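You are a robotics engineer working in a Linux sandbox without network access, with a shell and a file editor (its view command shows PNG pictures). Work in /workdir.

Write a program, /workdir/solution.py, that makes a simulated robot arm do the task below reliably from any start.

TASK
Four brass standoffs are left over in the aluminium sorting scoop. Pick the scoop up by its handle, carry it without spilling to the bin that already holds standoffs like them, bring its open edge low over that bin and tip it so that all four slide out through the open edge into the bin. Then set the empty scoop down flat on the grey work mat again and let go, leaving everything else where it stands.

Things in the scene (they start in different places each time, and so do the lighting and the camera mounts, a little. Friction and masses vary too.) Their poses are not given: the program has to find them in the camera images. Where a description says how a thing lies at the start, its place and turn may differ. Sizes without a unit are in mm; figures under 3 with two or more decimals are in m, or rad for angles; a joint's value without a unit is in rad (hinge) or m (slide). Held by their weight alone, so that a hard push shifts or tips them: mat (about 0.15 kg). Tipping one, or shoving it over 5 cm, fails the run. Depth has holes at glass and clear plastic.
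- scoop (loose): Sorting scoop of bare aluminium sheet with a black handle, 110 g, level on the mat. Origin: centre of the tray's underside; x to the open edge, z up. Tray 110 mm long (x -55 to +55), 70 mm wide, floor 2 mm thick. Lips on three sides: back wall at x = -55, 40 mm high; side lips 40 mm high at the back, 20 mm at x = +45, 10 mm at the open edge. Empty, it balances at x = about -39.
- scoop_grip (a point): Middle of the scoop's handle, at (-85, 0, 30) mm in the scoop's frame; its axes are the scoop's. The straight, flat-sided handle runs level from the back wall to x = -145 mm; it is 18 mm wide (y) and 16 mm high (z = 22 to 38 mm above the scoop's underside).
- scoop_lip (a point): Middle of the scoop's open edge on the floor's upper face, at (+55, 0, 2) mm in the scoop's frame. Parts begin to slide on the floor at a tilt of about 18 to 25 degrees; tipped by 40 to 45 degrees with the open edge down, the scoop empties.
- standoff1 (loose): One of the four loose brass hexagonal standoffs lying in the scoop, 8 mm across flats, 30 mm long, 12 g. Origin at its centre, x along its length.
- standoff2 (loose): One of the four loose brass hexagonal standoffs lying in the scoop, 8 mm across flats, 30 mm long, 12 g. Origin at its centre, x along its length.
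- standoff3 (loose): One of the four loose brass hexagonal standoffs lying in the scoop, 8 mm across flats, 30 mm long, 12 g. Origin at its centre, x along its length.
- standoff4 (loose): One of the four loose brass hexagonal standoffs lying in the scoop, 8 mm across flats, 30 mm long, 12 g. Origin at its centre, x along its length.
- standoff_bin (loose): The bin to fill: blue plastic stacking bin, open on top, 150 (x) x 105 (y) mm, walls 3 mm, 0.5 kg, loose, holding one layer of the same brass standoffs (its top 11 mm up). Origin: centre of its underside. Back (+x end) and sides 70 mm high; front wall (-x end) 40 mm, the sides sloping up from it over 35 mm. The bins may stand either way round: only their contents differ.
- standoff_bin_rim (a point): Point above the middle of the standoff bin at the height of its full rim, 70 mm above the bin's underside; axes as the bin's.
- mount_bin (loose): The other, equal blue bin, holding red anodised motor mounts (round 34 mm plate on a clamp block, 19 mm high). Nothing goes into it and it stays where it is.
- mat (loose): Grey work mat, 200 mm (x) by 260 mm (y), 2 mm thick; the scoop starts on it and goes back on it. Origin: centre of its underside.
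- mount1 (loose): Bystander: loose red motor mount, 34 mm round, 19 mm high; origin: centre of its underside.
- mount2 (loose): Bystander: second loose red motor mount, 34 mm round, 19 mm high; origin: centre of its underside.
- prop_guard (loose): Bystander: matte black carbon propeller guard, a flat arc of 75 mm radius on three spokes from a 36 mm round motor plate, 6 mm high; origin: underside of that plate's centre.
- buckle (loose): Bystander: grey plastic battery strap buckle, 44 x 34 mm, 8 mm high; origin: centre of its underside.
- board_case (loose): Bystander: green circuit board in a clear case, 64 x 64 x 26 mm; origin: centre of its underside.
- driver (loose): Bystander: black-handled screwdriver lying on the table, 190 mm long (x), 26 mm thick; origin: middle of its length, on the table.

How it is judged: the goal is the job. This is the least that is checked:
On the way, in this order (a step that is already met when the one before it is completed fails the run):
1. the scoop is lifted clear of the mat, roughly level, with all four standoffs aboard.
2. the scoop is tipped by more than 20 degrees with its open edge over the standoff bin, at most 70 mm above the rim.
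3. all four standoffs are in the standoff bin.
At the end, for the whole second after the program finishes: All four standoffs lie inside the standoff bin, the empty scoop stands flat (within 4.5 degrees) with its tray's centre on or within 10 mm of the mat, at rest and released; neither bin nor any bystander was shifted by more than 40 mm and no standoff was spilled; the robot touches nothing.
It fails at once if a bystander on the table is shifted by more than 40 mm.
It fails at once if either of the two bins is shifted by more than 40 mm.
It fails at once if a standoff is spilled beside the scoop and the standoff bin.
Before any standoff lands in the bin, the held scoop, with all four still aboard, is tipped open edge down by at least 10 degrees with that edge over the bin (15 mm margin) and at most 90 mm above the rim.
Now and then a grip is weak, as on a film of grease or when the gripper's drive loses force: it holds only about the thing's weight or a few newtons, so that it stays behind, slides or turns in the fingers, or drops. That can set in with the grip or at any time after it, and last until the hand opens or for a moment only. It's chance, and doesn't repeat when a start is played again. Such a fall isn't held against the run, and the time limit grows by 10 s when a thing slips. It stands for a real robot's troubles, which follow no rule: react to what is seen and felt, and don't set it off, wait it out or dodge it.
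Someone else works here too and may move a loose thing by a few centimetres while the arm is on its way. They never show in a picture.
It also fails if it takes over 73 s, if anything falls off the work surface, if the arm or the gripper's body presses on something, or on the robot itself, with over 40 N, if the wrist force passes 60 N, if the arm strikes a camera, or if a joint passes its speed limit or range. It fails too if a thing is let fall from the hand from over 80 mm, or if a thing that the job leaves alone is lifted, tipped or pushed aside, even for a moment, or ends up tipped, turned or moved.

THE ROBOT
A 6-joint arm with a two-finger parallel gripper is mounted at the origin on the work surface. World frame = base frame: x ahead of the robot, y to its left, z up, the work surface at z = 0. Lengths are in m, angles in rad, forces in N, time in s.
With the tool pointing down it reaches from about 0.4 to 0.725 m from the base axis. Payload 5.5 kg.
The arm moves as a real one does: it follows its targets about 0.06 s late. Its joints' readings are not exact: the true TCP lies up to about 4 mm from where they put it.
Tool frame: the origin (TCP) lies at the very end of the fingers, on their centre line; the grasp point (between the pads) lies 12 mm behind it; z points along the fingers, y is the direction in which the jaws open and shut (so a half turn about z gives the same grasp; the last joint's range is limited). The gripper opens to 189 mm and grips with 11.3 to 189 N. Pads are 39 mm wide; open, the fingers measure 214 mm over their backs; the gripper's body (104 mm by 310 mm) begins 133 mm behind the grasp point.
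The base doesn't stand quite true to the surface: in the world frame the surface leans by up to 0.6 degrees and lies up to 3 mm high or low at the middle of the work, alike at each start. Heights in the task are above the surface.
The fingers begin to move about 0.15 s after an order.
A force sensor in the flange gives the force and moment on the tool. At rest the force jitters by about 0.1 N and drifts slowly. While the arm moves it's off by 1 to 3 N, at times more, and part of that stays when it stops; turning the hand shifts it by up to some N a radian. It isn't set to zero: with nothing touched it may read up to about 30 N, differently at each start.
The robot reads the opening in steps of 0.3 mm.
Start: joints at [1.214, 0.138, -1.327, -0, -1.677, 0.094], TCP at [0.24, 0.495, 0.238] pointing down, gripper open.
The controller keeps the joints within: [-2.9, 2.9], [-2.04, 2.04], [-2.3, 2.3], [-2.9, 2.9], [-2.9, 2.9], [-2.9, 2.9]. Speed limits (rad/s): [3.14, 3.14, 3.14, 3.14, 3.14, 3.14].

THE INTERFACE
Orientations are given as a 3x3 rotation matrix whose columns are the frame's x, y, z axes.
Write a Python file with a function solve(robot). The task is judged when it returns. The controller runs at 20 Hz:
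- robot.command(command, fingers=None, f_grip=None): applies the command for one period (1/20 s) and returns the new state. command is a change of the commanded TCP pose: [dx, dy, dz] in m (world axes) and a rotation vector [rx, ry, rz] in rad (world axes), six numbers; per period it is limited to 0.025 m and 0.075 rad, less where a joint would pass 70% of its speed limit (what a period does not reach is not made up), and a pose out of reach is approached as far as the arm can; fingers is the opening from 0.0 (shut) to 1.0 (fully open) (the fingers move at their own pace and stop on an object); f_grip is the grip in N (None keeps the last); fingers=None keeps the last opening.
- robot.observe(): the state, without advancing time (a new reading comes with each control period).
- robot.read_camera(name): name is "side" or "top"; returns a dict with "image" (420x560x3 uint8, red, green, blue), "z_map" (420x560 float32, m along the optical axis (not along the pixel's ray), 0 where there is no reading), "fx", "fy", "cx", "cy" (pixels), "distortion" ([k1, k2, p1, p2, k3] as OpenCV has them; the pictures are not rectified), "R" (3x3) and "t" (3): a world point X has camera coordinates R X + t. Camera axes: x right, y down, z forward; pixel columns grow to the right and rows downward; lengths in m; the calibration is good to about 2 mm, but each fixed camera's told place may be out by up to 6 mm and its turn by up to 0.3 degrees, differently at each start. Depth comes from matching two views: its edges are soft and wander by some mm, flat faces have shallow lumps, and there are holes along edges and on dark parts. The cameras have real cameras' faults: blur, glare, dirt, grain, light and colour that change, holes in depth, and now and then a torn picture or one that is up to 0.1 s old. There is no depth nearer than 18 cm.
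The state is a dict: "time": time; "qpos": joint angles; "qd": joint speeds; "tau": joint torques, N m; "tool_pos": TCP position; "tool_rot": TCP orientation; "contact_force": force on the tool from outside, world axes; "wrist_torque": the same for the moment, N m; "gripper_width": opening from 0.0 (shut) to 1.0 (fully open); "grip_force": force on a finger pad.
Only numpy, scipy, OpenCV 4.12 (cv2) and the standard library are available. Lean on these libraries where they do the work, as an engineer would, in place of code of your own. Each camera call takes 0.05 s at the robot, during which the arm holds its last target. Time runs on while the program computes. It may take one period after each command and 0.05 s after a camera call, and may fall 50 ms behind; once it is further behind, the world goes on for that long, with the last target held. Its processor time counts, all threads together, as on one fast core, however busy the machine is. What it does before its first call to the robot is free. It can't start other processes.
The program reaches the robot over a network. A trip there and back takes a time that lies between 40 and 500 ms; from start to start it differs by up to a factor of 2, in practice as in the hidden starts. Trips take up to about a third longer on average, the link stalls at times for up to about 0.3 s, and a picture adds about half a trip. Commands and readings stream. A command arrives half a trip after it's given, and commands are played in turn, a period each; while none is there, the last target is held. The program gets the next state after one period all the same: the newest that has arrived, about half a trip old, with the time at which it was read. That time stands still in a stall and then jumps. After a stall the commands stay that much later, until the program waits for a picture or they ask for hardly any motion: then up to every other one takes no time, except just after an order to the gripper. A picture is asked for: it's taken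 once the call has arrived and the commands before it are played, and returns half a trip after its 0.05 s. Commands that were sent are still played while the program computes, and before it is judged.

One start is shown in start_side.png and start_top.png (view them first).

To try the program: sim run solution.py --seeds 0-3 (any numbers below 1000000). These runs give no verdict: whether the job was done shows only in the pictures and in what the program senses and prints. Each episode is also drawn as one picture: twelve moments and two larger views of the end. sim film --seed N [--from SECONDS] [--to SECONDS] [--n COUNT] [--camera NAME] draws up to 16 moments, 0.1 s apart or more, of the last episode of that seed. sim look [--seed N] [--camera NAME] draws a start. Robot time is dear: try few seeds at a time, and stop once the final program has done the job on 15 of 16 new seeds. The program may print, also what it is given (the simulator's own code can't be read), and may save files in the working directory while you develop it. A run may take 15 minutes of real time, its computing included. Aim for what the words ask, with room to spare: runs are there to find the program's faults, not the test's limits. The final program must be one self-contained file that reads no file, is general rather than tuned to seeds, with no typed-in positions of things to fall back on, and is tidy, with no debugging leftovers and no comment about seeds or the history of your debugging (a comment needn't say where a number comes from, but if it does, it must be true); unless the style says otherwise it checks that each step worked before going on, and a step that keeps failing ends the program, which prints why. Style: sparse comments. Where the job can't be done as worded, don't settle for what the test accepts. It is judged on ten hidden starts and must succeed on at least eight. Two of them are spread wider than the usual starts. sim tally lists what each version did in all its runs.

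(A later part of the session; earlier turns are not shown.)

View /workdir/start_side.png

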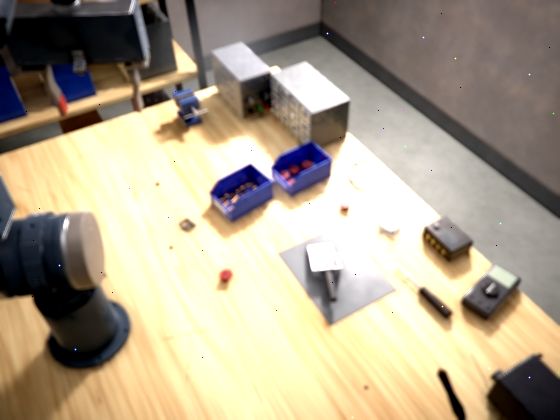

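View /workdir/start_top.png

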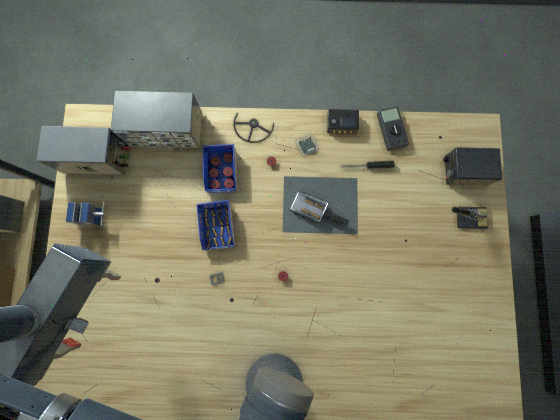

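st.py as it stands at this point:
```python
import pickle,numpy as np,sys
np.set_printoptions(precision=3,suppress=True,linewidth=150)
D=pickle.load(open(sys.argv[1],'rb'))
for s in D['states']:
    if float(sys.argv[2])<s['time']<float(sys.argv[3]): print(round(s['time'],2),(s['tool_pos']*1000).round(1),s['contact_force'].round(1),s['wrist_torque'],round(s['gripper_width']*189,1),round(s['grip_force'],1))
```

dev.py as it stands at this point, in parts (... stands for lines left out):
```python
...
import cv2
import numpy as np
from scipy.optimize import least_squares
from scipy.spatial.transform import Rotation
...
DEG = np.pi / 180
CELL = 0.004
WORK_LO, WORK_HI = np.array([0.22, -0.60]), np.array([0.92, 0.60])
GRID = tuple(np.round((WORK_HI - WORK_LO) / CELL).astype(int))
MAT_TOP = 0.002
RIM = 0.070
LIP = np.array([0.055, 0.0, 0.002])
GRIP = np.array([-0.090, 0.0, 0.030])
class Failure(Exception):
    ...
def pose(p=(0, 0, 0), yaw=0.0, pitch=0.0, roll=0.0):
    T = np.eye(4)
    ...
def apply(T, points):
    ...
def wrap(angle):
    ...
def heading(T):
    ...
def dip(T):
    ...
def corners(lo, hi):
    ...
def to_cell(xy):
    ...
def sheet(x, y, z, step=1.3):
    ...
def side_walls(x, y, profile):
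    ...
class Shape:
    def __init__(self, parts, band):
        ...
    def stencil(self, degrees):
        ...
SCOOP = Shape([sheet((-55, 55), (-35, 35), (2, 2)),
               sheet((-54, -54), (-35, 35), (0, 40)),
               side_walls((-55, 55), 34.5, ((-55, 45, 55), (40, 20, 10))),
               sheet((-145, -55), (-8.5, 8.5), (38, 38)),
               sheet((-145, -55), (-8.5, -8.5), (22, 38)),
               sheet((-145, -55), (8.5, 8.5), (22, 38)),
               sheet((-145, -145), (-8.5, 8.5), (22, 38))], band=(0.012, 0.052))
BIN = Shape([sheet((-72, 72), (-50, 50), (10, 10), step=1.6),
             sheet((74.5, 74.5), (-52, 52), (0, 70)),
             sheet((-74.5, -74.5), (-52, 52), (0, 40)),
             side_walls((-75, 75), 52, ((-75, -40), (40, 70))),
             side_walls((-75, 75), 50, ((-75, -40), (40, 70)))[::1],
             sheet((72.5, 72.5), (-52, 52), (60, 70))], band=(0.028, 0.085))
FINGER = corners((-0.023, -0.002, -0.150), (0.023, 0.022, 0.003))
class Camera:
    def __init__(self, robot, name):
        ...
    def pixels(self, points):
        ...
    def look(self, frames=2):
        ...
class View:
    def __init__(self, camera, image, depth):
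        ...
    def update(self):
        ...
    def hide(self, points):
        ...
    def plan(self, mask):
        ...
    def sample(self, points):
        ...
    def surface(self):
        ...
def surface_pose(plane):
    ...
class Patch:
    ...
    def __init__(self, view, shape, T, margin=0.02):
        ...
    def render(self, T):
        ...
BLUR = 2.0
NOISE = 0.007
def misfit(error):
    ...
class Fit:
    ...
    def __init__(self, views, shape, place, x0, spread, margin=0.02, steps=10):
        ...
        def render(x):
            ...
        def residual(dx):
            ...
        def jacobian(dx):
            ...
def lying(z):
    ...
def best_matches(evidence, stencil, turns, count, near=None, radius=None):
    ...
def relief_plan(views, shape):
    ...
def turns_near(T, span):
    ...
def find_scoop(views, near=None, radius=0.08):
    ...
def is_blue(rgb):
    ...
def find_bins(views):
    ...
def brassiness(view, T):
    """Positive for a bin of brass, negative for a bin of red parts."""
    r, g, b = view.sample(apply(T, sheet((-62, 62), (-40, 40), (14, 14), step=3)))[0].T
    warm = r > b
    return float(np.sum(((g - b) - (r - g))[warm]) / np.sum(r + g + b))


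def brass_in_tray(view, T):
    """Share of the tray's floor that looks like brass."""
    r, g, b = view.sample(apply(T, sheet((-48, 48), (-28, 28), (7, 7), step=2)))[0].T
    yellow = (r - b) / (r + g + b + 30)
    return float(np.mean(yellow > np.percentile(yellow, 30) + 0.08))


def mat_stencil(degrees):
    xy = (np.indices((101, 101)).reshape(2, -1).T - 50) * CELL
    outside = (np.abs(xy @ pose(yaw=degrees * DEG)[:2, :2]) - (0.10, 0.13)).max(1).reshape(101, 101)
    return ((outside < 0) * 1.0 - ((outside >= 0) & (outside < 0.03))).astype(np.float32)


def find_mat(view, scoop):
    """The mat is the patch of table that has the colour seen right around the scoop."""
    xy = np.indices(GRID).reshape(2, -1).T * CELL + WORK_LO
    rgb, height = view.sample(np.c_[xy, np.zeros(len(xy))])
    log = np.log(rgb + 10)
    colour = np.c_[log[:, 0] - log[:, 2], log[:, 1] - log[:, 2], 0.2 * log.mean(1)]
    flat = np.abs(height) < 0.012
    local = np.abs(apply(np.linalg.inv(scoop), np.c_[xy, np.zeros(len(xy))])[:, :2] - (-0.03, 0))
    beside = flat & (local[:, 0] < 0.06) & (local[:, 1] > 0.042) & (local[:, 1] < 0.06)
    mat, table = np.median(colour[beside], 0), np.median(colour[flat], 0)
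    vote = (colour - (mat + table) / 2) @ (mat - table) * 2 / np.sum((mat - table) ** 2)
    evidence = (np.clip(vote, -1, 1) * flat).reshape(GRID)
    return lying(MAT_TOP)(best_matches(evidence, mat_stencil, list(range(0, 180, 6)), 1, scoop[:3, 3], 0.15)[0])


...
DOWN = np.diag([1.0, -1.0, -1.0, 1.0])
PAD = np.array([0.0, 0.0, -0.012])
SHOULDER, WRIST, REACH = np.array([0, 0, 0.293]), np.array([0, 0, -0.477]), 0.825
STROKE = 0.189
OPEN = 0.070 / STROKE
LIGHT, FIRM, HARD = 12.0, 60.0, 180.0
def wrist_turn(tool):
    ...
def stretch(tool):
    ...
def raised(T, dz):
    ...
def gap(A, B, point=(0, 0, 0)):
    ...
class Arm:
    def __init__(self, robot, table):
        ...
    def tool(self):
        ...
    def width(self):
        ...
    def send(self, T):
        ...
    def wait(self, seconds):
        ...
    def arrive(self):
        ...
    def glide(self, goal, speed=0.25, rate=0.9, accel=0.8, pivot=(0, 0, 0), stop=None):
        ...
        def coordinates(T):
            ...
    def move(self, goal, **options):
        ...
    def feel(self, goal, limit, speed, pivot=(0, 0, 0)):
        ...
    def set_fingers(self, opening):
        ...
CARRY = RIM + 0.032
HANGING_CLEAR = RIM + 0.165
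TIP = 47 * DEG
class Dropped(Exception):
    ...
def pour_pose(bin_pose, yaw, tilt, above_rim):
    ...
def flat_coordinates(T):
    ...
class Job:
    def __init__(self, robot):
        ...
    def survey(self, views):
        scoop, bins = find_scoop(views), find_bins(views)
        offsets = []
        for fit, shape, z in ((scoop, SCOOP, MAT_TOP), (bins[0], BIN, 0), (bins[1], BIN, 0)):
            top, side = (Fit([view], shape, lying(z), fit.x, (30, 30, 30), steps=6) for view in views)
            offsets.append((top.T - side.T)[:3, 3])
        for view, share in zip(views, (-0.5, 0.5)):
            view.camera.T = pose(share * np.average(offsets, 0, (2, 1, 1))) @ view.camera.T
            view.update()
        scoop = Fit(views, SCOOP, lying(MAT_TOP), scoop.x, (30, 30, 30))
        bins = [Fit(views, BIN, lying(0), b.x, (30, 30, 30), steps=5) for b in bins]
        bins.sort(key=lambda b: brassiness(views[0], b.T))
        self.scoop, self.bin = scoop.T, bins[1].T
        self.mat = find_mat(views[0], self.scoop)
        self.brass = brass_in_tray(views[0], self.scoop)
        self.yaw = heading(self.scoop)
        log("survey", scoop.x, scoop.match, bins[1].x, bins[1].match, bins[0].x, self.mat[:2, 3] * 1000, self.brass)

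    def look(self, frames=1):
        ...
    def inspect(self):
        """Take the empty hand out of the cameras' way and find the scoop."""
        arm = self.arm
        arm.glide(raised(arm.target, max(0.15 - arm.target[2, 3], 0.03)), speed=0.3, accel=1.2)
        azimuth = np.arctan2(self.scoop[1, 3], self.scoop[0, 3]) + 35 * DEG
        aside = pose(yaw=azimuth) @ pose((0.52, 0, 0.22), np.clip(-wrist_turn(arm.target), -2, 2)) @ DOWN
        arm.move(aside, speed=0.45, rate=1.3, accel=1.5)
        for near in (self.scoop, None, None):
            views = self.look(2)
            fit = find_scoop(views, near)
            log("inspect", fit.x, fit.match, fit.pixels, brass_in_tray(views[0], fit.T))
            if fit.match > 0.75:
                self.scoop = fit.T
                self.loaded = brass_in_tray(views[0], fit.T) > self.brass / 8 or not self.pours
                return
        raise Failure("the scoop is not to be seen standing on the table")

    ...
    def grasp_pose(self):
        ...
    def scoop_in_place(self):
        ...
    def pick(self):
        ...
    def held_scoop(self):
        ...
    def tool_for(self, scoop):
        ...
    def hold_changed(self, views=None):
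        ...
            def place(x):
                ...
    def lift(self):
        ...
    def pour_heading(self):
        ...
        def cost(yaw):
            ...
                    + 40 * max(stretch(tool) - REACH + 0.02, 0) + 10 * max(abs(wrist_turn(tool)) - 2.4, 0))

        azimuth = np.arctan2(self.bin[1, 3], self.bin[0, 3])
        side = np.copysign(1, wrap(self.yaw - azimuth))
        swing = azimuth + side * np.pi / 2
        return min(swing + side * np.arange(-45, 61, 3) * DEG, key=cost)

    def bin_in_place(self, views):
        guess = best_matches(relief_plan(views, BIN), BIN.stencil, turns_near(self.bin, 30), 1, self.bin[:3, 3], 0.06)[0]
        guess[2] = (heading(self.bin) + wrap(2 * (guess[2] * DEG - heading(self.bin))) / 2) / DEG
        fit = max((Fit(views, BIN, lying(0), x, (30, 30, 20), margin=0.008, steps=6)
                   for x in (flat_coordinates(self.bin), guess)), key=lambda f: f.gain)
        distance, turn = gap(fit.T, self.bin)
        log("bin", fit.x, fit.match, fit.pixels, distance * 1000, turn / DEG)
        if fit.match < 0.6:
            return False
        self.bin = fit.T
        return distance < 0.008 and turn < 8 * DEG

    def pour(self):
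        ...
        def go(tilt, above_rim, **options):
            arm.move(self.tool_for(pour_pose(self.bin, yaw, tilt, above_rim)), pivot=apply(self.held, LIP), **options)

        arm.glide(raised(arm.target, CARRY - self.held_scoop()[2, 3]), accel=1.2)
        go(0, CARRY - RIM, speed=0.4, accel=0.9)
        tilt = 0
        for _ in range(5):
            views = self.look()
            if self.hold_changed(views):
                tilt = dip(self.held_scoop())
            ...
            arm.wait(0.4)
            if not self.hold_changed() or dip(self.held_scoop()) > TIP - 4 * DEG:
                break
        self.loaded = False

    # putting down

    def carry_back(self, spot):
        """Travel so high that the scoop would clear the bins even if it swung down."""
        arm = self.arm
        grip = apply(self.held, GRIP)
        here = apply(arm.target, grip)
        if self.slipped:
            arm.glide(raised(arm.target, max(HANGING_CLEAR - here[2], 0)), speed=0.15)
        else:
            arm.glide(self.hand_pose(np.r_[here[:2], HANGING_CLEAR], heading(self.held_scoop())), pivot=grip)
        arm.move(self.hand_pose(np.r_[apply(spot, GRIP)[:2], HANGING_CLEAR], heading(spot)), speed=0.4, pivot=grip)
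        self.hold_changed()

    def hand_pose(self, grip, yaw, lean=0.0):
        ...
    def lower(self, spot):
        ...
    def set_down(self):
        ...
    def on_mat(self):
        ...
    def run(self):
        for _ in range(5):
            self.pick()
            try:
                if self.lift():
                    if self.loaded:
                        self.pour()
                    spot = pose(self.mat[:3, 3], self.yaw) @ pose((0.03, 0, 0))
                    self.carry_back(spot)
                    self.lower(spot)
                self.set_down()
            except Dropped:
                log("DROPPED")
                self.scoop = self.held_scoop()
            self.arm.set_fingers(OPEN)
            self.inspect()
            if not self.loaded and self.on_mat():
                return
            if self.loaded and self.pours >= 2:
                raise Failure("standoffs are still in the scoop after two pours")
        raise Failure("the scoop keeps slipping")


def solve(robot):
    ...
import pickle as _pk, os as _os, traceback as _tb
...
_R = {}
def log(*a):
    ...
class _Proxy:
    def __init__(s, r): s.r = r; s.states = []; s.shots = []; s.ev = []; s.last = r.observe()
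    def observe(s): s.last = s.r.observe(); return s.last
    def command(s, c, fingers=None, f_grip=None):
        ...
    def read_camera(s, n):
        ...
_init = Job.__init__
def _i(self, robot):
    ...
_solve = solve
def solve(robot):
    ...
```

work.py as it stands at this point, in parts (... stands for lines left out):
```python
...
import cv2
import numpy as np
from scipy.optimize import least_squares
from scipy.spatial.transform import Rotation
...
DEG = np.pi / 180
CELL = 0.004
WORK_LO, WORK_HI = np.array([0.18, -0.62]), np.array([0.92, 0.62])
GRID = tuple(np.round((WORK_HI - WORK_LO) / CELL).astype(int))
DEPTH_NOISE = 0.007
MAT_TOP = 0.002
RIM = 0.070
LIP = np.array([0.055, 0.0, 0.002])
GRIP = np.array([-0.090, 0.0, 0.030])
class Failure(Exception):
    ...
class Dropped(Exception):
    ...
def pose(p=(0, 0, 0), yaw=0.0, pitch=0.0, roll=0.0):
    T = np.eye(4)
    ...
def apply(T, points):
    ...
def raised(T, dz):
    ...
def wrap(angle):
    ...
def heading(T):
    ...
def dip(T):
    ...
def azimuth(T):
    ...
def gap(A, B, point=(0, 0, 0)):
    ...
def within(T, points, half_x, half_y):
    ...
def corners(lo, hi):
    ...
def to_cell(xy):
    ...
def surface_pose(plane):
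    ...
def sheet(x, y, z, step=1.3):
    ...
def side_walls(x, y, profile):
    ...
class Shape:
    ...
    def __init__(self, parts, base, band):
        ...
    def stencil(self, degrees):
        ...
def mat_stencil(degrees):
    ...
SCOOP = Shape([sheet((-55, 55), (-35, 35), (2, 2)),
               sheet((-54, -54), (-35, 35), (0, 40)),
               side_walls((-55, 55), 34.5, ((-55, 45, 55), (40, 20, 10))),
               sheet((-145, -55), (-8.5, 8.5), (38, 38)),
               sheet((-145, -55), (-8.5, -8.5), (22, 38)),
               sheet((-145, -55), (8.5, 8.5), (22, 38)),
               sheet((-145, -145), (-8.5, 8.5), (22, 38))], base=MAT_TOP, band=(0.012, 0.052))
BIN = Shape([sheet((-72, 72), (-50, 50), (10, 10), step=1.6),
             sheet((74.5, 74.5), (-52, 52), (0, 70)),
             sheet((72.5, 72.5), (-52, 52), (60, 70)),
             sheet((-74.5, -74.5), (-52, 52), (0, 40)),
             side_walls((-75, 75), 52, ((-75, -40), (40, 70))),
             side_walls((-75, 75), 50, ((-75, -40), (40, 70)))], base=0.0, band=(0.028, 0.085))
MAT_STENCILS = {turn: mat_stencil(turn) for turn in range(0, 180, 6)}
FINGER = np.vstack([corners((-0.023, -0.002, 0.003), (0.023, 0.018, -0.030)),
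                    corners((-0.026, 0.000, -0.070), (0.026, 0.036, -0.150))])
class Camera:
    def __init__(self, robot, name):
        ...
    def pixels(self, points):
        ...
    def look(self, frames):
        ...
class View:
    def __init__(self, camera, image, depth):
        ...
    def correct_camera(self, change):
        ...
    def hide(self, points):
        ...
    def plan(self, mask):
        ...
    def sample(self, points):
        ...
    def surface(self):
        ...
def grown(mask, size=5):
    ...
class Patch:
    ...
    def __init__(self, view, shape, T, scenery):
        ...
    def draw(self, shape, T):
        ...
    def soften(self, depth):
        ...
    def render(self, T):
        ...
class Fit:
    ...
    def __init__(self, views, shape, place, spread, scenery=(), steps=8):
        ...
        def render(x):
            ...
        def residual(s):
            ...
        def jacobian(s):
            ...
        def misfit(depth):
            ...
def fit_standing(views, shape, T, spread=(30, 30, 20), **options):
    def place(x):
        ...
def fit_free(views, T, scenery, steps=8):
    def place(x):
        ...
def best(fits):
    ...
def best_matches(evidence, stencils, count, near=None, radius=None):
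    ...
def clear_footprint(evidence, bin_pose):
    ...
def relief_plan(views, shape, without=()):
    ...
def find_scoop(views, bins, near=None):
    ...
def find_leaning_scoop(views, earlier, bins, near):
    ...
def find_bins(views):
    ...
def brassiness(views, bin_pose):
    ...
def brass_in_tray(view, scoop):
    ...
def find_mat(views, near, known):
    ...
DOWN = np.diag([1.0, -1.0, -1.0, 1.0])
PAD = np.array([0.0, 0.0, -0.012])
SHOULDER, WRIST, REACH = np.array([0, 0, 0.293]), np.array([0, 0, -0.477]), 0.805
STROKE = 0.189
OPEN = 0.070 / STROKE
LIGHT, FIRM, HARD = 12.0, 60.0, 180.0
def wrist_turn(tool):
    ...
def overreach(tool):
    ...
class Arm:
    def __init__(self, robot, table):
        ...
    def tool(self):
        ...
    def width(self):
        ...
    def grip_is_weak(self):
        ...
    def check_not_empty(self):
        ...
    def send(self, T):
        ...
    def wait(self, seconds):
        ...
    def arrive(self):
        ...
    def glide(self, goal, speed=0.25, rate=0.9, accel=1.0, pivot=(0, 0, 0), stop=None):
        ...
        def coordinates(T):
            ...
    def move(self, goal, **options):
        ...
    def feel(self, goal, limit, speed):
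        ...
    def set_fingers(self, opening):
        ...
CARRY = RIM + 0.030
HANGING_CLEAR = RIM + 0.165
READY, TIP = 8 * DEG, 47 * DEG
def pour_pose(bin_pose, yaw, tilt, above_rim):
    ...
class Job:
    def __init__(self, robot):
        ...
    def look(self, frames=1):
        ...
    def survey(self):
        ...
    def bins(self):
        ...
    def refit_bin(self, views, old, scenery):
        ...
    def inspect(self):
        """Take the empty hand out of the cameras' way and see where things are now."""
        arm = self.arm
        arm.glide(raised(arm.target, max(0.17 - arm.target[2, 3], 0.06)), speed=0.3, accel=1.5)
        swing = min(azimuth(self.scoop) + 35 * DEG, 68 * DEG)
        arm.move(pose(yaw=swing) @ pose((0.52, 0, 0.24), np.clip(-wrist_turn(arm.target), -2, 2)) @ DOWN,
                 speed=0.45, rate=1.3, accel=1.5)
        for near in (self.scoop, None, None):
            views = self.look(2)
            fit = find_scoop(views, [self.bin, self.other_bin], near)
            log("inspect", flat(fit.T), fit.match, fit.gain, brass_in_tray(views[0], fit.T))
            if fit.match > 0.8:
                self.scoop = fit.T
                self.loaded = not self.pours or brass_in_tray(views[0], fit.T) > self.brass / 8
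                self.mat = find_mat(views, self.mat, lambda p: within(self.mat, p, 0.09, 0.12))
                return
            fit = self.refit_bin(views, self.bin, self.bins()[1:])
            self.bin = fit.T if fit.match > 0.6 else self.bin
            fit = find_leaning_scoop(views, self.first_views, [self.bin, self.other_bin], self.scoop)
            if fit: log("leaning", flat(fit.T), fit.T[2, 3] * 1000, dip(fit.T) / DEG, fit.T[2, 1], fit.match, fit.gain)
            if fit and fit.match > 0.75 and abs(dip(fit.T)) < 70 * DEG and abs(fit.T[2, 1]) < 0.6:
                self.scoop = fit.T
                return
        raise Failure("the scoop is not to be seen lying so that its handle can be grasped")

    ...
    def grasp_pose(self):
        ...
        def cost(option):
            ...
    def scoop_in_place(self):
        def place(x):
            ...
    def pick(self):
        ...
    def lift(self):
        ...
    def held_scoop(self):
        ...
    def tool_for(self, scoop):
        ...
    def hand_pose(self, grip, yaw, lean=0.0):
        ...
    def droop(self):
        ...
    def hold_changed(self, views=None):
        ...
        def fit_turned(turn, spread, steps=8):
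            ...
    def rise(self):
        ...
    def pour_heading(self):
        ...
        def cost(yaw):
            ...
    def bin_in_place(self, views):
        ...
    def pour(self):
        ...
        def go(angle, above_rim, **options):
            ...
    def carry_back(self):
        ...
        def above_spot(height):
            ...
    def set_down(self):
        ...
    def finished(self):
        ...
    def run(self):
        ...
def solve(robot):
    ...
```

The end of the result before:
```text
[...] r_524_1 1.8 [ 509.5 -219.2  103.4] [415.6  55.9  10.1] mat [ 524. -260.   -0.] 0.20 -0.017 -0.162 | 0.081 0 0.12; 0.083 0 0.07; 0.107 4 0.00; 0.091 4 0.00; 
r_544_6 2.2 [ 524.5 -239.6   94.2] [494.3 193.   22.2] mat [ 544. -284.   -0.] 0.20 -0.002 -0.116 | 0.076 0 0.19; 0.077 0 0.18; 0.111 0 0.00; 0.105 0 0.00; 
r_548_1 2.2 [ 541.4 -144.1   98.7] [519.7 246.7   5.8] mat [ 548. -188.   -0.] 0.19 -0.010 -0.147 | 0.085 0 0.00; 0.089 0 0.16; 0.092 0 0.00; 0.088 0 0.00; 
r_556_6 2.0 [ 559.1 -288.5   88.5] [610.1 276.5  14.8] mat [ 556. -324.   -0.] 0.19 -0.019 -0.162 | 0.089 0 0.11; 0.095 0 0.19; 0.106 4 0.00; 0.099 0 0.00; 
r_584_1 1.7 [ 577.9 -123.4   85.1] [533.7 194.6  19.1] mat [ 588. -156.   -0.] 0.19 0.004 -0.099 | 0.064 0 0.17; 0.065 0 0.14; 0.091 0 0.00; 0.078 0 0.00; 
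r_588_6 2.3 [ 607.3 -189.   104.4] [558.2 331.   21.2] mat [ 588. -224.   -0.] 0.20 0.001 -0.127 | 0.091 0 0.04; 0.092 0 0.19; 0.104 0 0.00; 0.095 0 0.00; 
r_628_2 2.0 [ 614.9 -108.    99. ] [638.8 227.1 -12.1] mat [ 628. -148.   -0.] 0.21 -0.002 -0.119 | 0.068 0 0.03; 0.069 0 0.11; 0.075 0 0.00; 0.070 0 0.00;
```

```bash
cd /workdir; python3 - <<'E'
s=open('work.py').read()
a=s.index("def brass_in_tray");b=s.index("def find_mat")
s=s[:a]+'''def tray_yellowness(view, scoop):
    """How much yellower than bare aluminium each spot of the tray's floor is."""
    r, g, b = view.sample(apply(scoop, sheet((-48, 48), (-28, 28), (7, 7), step=2)))[0].T
    yellow = (r - b) / (r + g + b + 30)
    return yellow - np.percentile(yellow, 30)


'''+s[b:]
s=s.replace("self.brass = brass_in_tray(views[0], self.scoop)","self.brass = max(0.5 * np.percentile(tray_yellowness(views[0], self.scoop), 92), 0.025)")
s=s.replace("fit.gain, brass_in_tray(views[0], fit.T))","fit.gain, np.mean(tray_yellowness(views[0], fit.T) > self.brass))")
s=s.replace("brass_in_tray(views[0], fit.T) > self.brass / 8","np.mean(tray_yellowness(views[0], fit.T) > self.brass) > 0.018")
open('work.py','w').write(s)
E
cat > p_inj.py <<'E'
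_I = dict(n=None, done=False)
def _hook(name):
    f = getattr(Job, name)
    def g(self, *a, **k):
        r = None
        if INJ[0] == name and _I["n"] is None:
            if INJ[1] == "after": r = f(self, *a, **k)
            _I["n"] = 0
            if INJ[1] == "after": return r
        return f(self, *a, **k)
    setattr(Job, name, g)
for _n in ("pour", "carry_back", "bin_in_place", "lift"): _hook(_n)
_cmd = _Proxy.command
def _c(s, c, fingers=None, f_grip=None):
    if _I["n"] is not None and not _I["done"]:
        _I["n"] += 1
        if fingers: _I["done"] = True
        elif INJ[2] < _I["n"] <= INJ[2] + INJ[3]:
            if _I["n"] == INJ[2] + 1: log("INJECT")
            fingers = INJ[4] / 189
    return _cmd(s, c, fingers, f_grip)
_Proxy.command = _c
if INJ[0] == "shift":
    _sv = Job.survey
    def _s(self):
        _sv(self); self.scoop = pose(INJ[1]) @ self.scoop @ pose(yaw=.12); self.bin = pose(INJ[2]) @ self.bin
    Job.survey = _s
E
mk(){ (cat work.py p_dev.py; echo "INJ=$2"; cat p_inj.py) > $1.py; }
mk i1 '("bin_in_place","after",0,10,21)'; mk i2 '("bin_in_place","after",42,10,21)'; mk i3 '("carry_back","before",25,3,18.3)'; mk i4 '("shift",(0.025,0.015,0),(0.02,-0.028,0))'
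sim run i1.py --seeds 0 >o1 2>&1 & sim run i2.py --seeds 5 >o2 2>&1 & sim run i3.py --seeds 3 > o3 2>&1 & sim run i4.py --seeds 12 > o4 2>&1 & wait; cat o1 o2 o3 o4
```

```text
seed 0: ran (39.38 s, 0.78 s of it while the program computed)
  peaks (forces smoothed over 0.04 s; joint_speed as a share of its limit): {'wrist_N': 11.17, 'joint_speed': 0.36}
  printed:
      1.2 survey [0.98, 0.98, 0.88, 0.81, 0.94, 0.9]
      1.2 survey [ 524.5 -239.6   94.2] [494.3 193.   22.2] [575.4 373.7  19.9] [ 544. -284.   -0.] 0.094 -0.002 -0.116
      5.6 scoop [-0. -0.  0.] 0.956 0.0 0.0
      7.2 scoop [ 0.8 -0.2 -0. ] 0.964 0.801 0.035
      8.0 closed 17.699 59.981
      8.9 hold [ 1.9 -0.4 -2.8 -2. ] 0.958 17.699 59.983
      8.9 pour yaw 111.331
     11.7 hold [-0.2 -3.7 -0.9 -0. ] 0.911 17.699 59.978
     11.7 bin [494.8 192.   21.5] 0.856 1.137 0.683
     11.7 INJECT
    The scoop slipped out of the fingers.
     15.9 inspect [540.9  94.2 109. ] 0.919 2315.847 0.068
     18.8 scoop [-0.4 -2.7 -0.6] 0.924 1.79 0.597
     20.4 scoop [ 1.3 -2.6 -2.3] 0.872 1.662 2.261
     21.2 closed 17.699 59.993
     22.1 hold [ 1.9 -4.8 -3.3 -5.1] 0.91 17.699 59.989
     22.5 hold [ 2.6 -4.7 -3.9 -2.3] 0.872 17.699 59.99
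     22.5 pour yaw 111.209
     24.7 hold [-2.9  1.3 -2.  -0.5] 0.928 17.699 59.99
     24.7 bin [495.5 194.6  22.3] 0.857 2.703 0.819
     28.1 hold [ 4.3 -1.8 -4.  -0.2] 0.825 17.699 59.999
     32.7 hold [ 0.8  4.3 -3.7 -0. ] 0.971 17.699 60.0
     33.9 down False 3.651
     37.9 inspect [ 537.6 -256.1   94.2] 0.948 3476.799 0.0
    Done: the scoop is empty and back on the mat.
    /workdir/data/r_544_31221.pk
seed 0 drawn, picture: /workdir/pics/film_26_0.png
1 run
seed 5: stopped at 40.42 s: the program stopped with an error, or used up its computing time (40.42 s, 1.48 s of it while the program computed)
  peaks (forces smoothed over 0.04 s; joint_speed as a share of its limit): {'wrist_N': 5.9, 'joint_speed': 0.34}
  printed:
    Traceback (most recent call last):
      File "/workdir/i2.py", line 882, in solve
        _pk.dump(dict(states=p.states, shots=p.shots, ev=p.ev, cams=[c.T for c in j.cameras], table=j.arm.table), open(name, "wb"))
        ~~~~~~~~^^^^^^^^^^^^^^^^^^^^^^^^^^^^^^^^^^^^^^^^^^^^^^^^^^^^^^^^^^^^^^^^^^^^^^^^^^^^^^^^^^^^^^^^^^^^^^^^^^^^^^^^^^^^^^^^^^^
    OSError: [Errno 27] File too large
      1.3 survey [0.93, 0.9, 0.9, 0.89, 0.9, 0.9]
      1.3 survey [ 577.9 -123.4   85.1] [533.7 194.6  19.1] [541.5 379.2   5.9] [ 588. -156.   -0.] 0.09 0.004 -0.099
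      6.1 scoop [0.4 0.7 0.4] 0.86 0.398 0.371
      7.7 scoop [1.  0.2 0.2] 0.934 0.97 0.239
      8.6 closed 17.699 59.976
      9.8 hold [0.4 0.7 1.  0.9] 0.973 17.699 59.976
      9.8 pour yaw 110.032
     12.2 hold [ 1.2 -0.3  0.3 -0.8] 0.905 17.699 59.972
     12.2 bin [535.1 192.3  16.5] 0.855 2.695 2.559
     14.3 INJECT
    The scoop slipped out of the fingers.
     19.1 inspect [476.1 138.7  57.3] 0.091 -1929.122 0.623
     19.1 leaning [544.7 194.3 113.3] 43.177 29.667 0.019 0.933 5603.961
     22.2 scoop [0.2 1.6 0.9] 0.903 0.241 0.921
     23.8 scoop [0.8 0.7 0.7] 0.867 0.901 0.728
     24.6 closed 17.699 59.765
     25.6 hold [ 3.  -1.8 -1.7  1.3] 0.87 17.699 59.762
     25.6 pour yaw 110.105
     27.8 hold [-5.1  1.  -0.2 -1.1] 0.947 17.699 59.763
     27.8 bin [535.  194.   17.9] 0.902 1.819 0.473
     30.8 hold [ 0.7 -0.9  0.  10.2] 0.928 17.699 60.0
     31.1 hold [-0.5  0.2  1.  10. ] 0.856 17.699 60.0
     31.2 SLIP [  0.2   0.3  -0.4 -25.5] 0.877 56.583 [551.6 165.8  60.7]
     32.3 hold [-0.3 -0.4 -1.2 -0.5] 0.873 17.371 179.998
     35.3 hold [-5.   0.5 -1.8 -0.8] 0.975 17.371 179.998
     36.4 down False 3.721
     40.4 inspect [ 588.9 -130.9   85.1] 0.881 2395.967 0.0
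    Done: the scoop is empty and back on the mat.
    /workdir/data/r_584_31218.pk
seed 5 drawn, picture: /workdir/pics/film_27_5.png
1 run
seed 3: ran (23.75 s, 0.73 s of it while the program computed)
  peaks (forces smoothed over 0.04 s; joint_speed as a share of its limit): {'wrist_N': 8.93, 'joint_speed': 0.35}
  printed:
      1.1 survey [1.0, 0.94, 0.86, 0.87, 0.91, 0.95]
      1.1 survey [ 559.1 -288.5   88.5] [610.1 276.5  14.8] [548.7  83.6  -2.3] [ 556. -324.   -0.] 0.1 -0.019 -0.162
      5.8 scoop [-1.2  0.4 -0.4] 0.909 1.57 0.38
      7.3 scoop [3.  0.6 0.3] 0.903 2.974 0.336
      8.1 closed 17.699 59.972
      9.1 hold [-0.8 -1.8 -0.7 -1.2] 0.935 17.699 59.974
      9.1 pour yaw 108.379
     12.2 hold [ 0.  -1.6 -2.   0.4] 0.884 17.699 59.974
     12.2 bin [609.9 276.4  14.4] 0.898 0.266 0.373
     15.4 hold [ 0.4  1.1 -0.6  1.2] 0.809 17.699 60.0
     18.2 INJECT
    The scoop slipped out of the fingers.
     22.3 inspect [ 585.9 -241.6   87.5] 0.944 3097.209 0.0
    Done: the scoop is empty and back on the mat.
    /workdir/data/r_556_31214.pk
seed 3 drawn, picture: /workdir/pics/film_24_3.png
1 run
seed 12: ran (32.66 s, 0.84 s of it while the program computed)
  peaks (forces smoothed over 0.04 s; joint_speed as a share of its limit): {'wrist_N': 14.52, 'joint_speed': 0.35}
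  printed:
      0.9 survey [0.96, 0.94, 0.9, 0.87, 0.83, 0.91]
      0.9 survey [ 454.5 -183.9   97.7] [646.4 158.6  28.5] [579.  303.9  23.1] [ 468. -220.   -0.] 0.097 0.001 -0.12
      5.4 scoop [46.4  8.9 -2.6] 0.129 48.295 2.606
      5.9 scoop [34.5  7.5 -2.4] 0.106 36.385 2.439
      8.7 inspect [ 455.7 -183.8   97.8] 0.924 3473.192 0.18
     11.4 scoop [0.1 1.8 0.6] 0.871 0.899 0.603
     13.0 scoop [-0.3  0.2 -0.3] 0.839 0.789 0.342
     13.8 closed 17.699 59.927
     14.7 hold [-0.3  1.5 -0.5 -0.7] 0.947 17.699 59.922
     14.7 pour yaw 110.086
     17.4 hold [1.2 1.2 4.5 5.5] 0.911 17.699 60.002
     17.7 hold [-0.9  0.4  0.6  4.3] 0.907 17.699 59.997
     17.7 bin [648.3 160.9  27.1] 0.79 35.374 1.398
     19.0 hold [-0.3 -0.7 -0.2  4.4] 0.932 17.699 59.999
     19.0 bin [649.2 160.7  28.4] 0.873 0.93 1.255
     22.0 hold [-3.2  0.8  2.4  3.3] 0.934 17.699 60.0
     26.2 hold [ 3.7 -0.7 -0.4  4.2] 0.946 17.699 60.002
     27.4 down False 3.588
     31.2 inspect [ 464.2 -190.4   97.7] 0.915 3188.766 0.0
    Done: the scoop is empty and back on the mat.
    /workdir/data/r_468_31213.pk
seed 12 drawn, picture: /workdir/pics/film_25_12.png
1 run
```

View /workdir/pics/film_26_0.png

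View /workdir/pics/film_27_5.png

```bash
cd /workdir; python3 st.py data/r_468_31213.pk 13.7 19 | awk 'NR%2==0'; echo;  python3 st.py data/r_556_31214.pk 18.1 19; sim tally | tail -5
```

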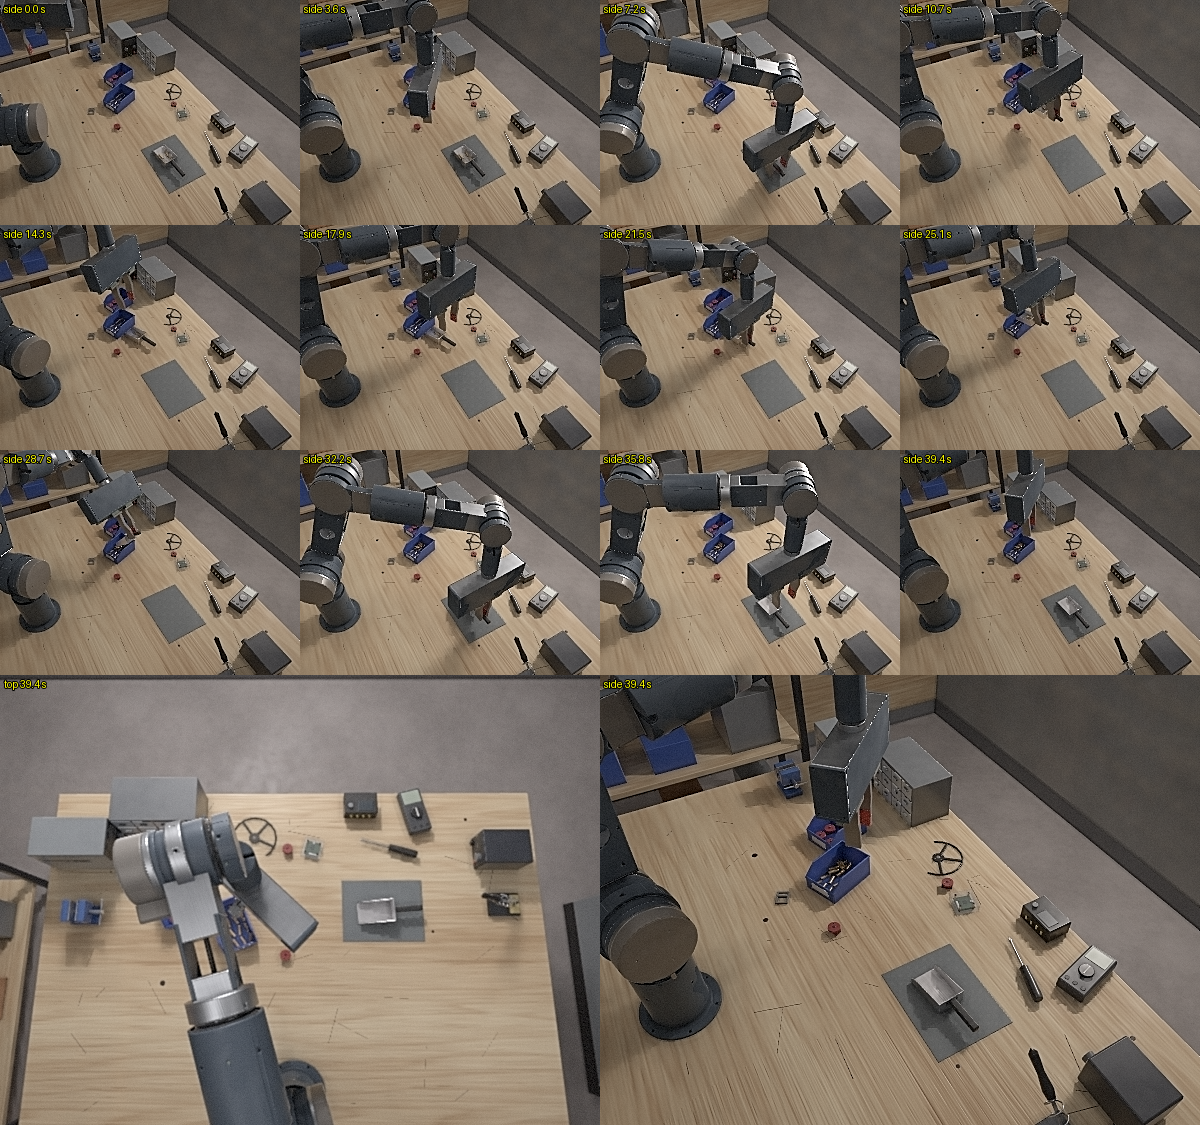

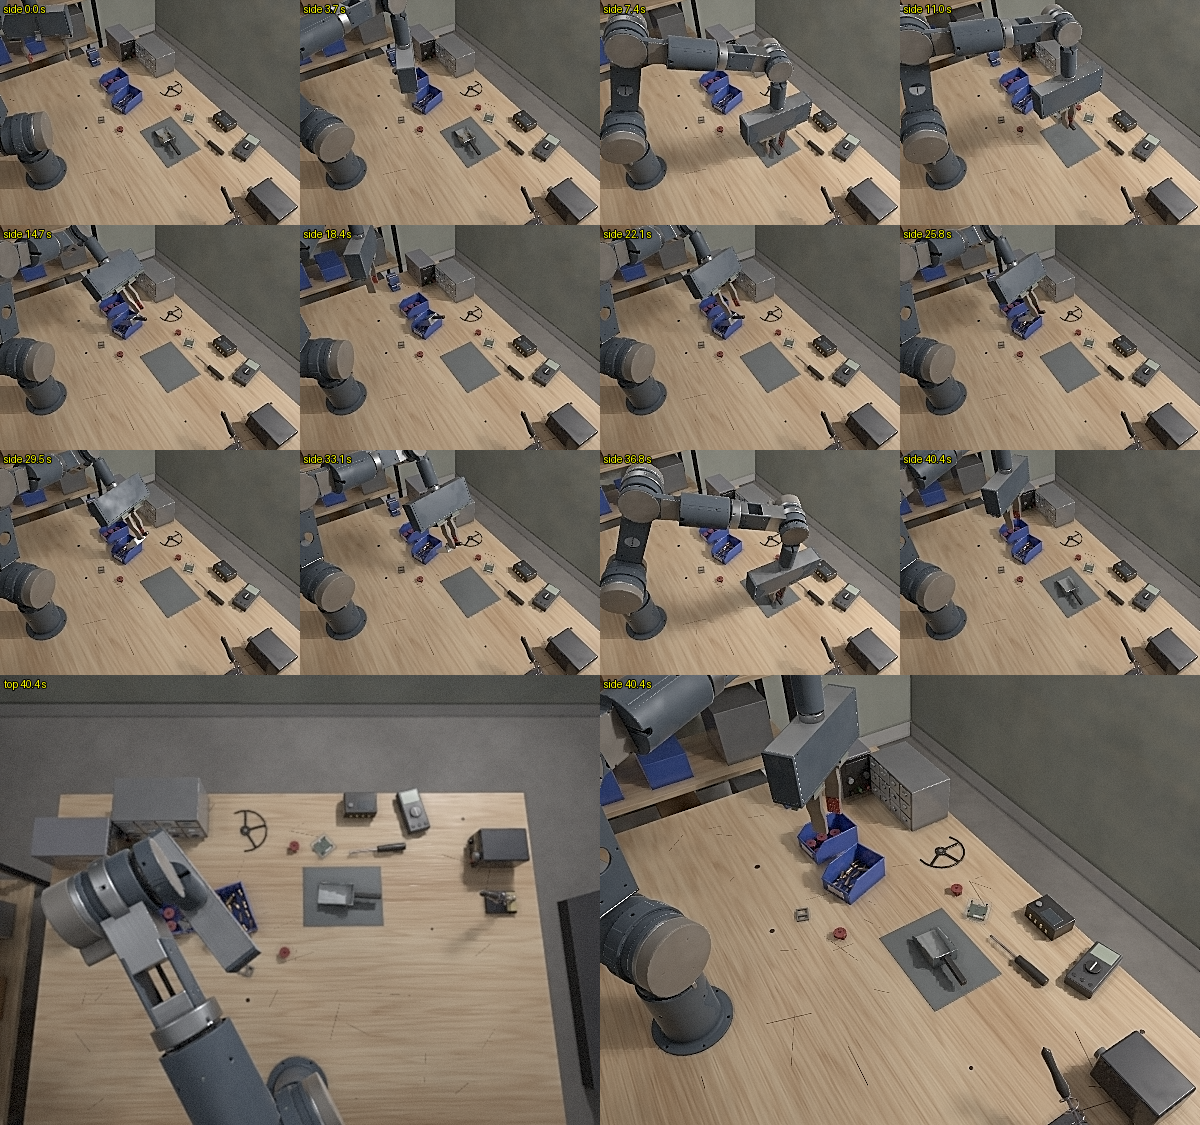

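```text
13.8 [ 467.9 -272.7   22. ] [ 3.9 11.8 -0.9] [-0.541  0.566  0.517] 17.7 59.9
13.9 [ 467.9 -272.7   22. ] [ 3.5 11.6 -0.6] [-0.545  0.587  0.504] 17.7 59.9
13.99 [ 466.3 -272.    22.2] [ 6.1 11.  -5.2] [-0.636  0.109  0.466] 17.7 59.9
14.1 [ 463.7 -270.8   27.4] [ 5.  12.6 -4.7] [-0.513  0.421  0.477] 17.7 59.9
14.2 [ 465.4 -271.6   36. ] [ 5.8 11.6 -4.2] [-0.55   0.259  0.461] 17.7 59.9
14.29 [ 466.6 -272.1   42.6] [ 5.2 11.  -2.6] [-0.571  0.258  0.485] 17.7 59.9
14.39 [ 467.4 -272.5   46.2] [ 5.1 11.3 -3.3] [-0.569  0.285  0.446] 17.7 59.9
14.75 [ 467.7 -272.6   47.1] [ 5.1 11.4 -5.8] [-0.563  0.308  0.451] 17.7 59.9
14.85 [ 467.5 -272.5   52.1] [ 4.3 11.4 -6.5] [-0.552  0.319  0.447] 17.7 59.9
14.95 [ 467.6 -272.6   63.3] [ 5.  10.6 -6.5] [-0.54   0.303  0.427] 17.7 59.9
15.04 [ 467.8 -272.7   77.9] [ 4.7 10.8 -5.1] [-0.538  0.305  0.45 ] 17.7 59.9
15.14 [ 468.  -272.8   94.8] [ 3.7 12.4 -2.6] [-0.406  0.359  0.445] 18.0 19.9
15.25 [ 468.  -273.2  110.6] [ 4.5 11.3 -3.3] [-0.536  0.305  0.454] 17.7 60.0
15.35 [ 468.1 -273.3  119.4] [ 5.  10.7 -1.5] [-0.532  0.321  0.444] 17.7 60.0
15.45 [ 468.6 -272.7  121. ] [ 3.5  9.8 -5.3] [-0.838  0.519  0.472] 17.7 60.0
15.54 [ 473.  -268.1  122.3] [ 3.2  8.6 -3.7] [-0.818  0.488  0.429] 17.7 60.0
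15.65 [ 483.8 -256.3  123.3] [ 3.6  9.7 -2.8] [-0.703  0.448  0.457] 17.7 60.0
15.75 [ 497.9 -241.2  124.2] [ 3.7  9.7 -5.1] [-0.63   0.418  0.432] 17.7 60.0
15.85 [ 515.7 -222.8  125.5] [ 3.2 10.3 -4.4] [-0.554  0.406  0.427] 17.7 60.0
15.95 [ 536.6 -201.8  126.9] [ 3.8  9.4 -3.3] [-0.475  0.39   0.422] 17.7 60.0
16.04 [ 558.2 -181.   128.4] [ 5.  10.5 -3.8] [-0.408  0.409  0.429] 17.7 60.0
16.13 [ 581.1 -158.9  130. ] [ 5.1 10.5 -4.5] [-0.351  0.327  0.422] 17.7 60.0
16.24 [ 607.2 -132.   131.8] [ 4.5 12.1 -3.2] [-0.24   0.367  0.396] 17.7 60.0
16.35 [ 632.9 -105.3  133.5] [ 5.7 12.1 -3.8] [-0.145  0.339  0.404] 17.7 60.0
16.45 [655.4 -81.8 135.1] [ 5.7 12.8 -5.1] [-0.117  0.351  0.446] 17.7 60.0
16.54 [674.4 -61.9 136.4] [ 5.3 13.8 -3.9] [-0.009  0.325  0.405] 17.7 60.0
16.65 [694.1 -41.2 137.7] [ 5.8 13.9 -4. ] [0.036 0.302 0.414] 17.7 60.0
16.75 [708.7 -25.7 138.7] [ 5.6 13.2 -4.1] [0.104 0.283 0.419] 17.7 60.0
16.85 [719.3 -14.6 139.4] [ 5.8 13.  -3.2] [0.193 0.28  0.394] 17.7 60.0
16.94 [724.7  -8.8 139.7] [ 6.4 13.9 -4. ] [0.248 0.23  0.409] 17.7 60.0
17.05 [725.7  -7.8 139.3] [ 4.8 10.3 -4.4] [-0.098  0.462  0.348] 17.7 60.0
17.15 [725.6  -7.9 139. ] [ 4.2 10.8 -4.6] [-0.058  0.458  0.364] 17.7 60.0
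17.78 [725.3  -8.  138. ] [ 4.4 11.4 -4.2] [-0.037  0.481  0.347] 17.7 60.0
17.89 [725.4  -7.9 138. ] [ 4.4  9.5 -4.2] [-0.253  0.478  0.348] 17.7 60.0
17.99 [725.4  -5.7 138. ] [ 4.7 10.1 -5.4] [-0.138  0.556  0.344] 17.7 60.0
18.09 [723.5  -0.5 138.6] [ 4.6 10.9 -4.2] [-0.14   0.428  0.374] 17.7 60.0
18.18 [721.4   5.  138.4] [ 5.5 10.5 -4.4] [-0.069  0.474  0.335] 17.7 60.0
18.29 [718.7  13.1 138.2] [ 4.9 12.  -4.7] [-0.014  0.492  0.345] 17.7 60.0
18.38 [716.8  18.8 138.1] [ 4.6 11.6 -4.1] [0.063 0.526 0.334] 17.7 60.0
18.48 [715.2  23.3 138.1] [ 4.1 12.6 -4.4] [0.053 0.553 0.359] 17.7 60.0

18.14 [ 606.3 -140.5  120.6] [ 4.5 -4.5  0.5] [-0.087 -0.165  0.035] 17.7 60.0
18.19 [ 601.6 -159.6  120.6] [ 5.8 -4.7 -0.1] [-0.135 -0.185  0.04 ] 17.7 60.0
18.24 [ 596.2 -178.4  120.4] [ 1.8 -0.9 -1.3] [0.021 0.397 0.015] 17.7 60.0
18.28 [ 592.3 -193.9  120. ] [ 3.3 -1.5 -1.2] [-0.063  0.073  0.028] 17.7 60.0
18.34 [ 587.9 -215.4  120.1] [ 3.3 -0.7 -0. ] [-0.111 -0.054  0.025] 17.7 60.0
18.39 [ 584.1 -233.4  120.4] [ 1.2 -3.1 -0.4] [-0.138  0.018  0.01 ] 17.7 60.0
18.44 [ 580.2 -250.7  120.7] [ 1.8 -1.   0.7] [-0.087  0.033  0.012] 18.0 0.0
18.49 [ 576.5 -267.4  121. ] [ 3.3 -2.4  1.8] [-0.096  0.015  0.025] 18.4 0.0
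18.53 [ 573.6 -280.7  121.3] [ 4.  -1.9  0.7] [-0.07  -0.031  0.008] 18.4 0.0
18.58 [ 570.3 -296.   121.6] [ 3.1 -2.5 -0.2] [-0.08   0.005  0.02 ] 16.1 0.0
18.64 [ 566.6 -312.7  121.8] [ 2.2 -2.9  0.5] [-0.144  0.005  0.026] 5.9 0.0
18.68 [ 564.6 -321.6  122. ] [ 2.1 -2.  -0.2] [-0.063 -0.024  0.017] 2.9 0.0
18.73 [ 561.4 -336.   122.2] [ 3.6 -7.6  0. ] [-0.724 -0.058  0.016] 1.0 0.0
18.79 [ 559.6 -342.8  122.1] [ 1.5 -6.6 -0.4] [-0.61   0.139  0.026] 0.3 0.0
18.83 [ 559.5 -343.3  122.2] [ 3.1 -2.7 -0.3] [-0.099 -0.002  0.017] 0.3 0.0
18.89 [ 559.5 -343.3  122.5] [ 3.  -1.1  0. ] [ 0.082 -0.071  0.031] 3.9 0.0
18.94 [ 559.6 -343.3  122.7] [ 3.3 -1.2  0.5] [ 0.088 -0.044  0.026] 12.1 0.0
18.99 [ 559.7 -343.4  122.9] [ 3.3 -1.3  0.1] [ 0.071 -0.072  0.029] 19.0 0.0
version 5, i3.py: 1 runs, on seeds 3; peak wrist force 9 N, highest fall 61 mm, largest shift of a thing to be left alone 0 mm
version 6, i4.py: 1 runs, on seeds 12; peak wrist force 14 N, highest fall 34 mm, largest shift of a thing to be left alone 0 mm
version 7, i1.py: 1 runs, on seeds 0; peak wrist force 11 N, highest fall 48 mm, largest shift of a thing to be left alone 0 mm
version 8, i2.py: 1 runs, on seeds 5; peak wrist force 6 N, highest fall 45 mm, largest shift of a thing to be left alone 1 mm
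The program as it stands hasn't run.
```

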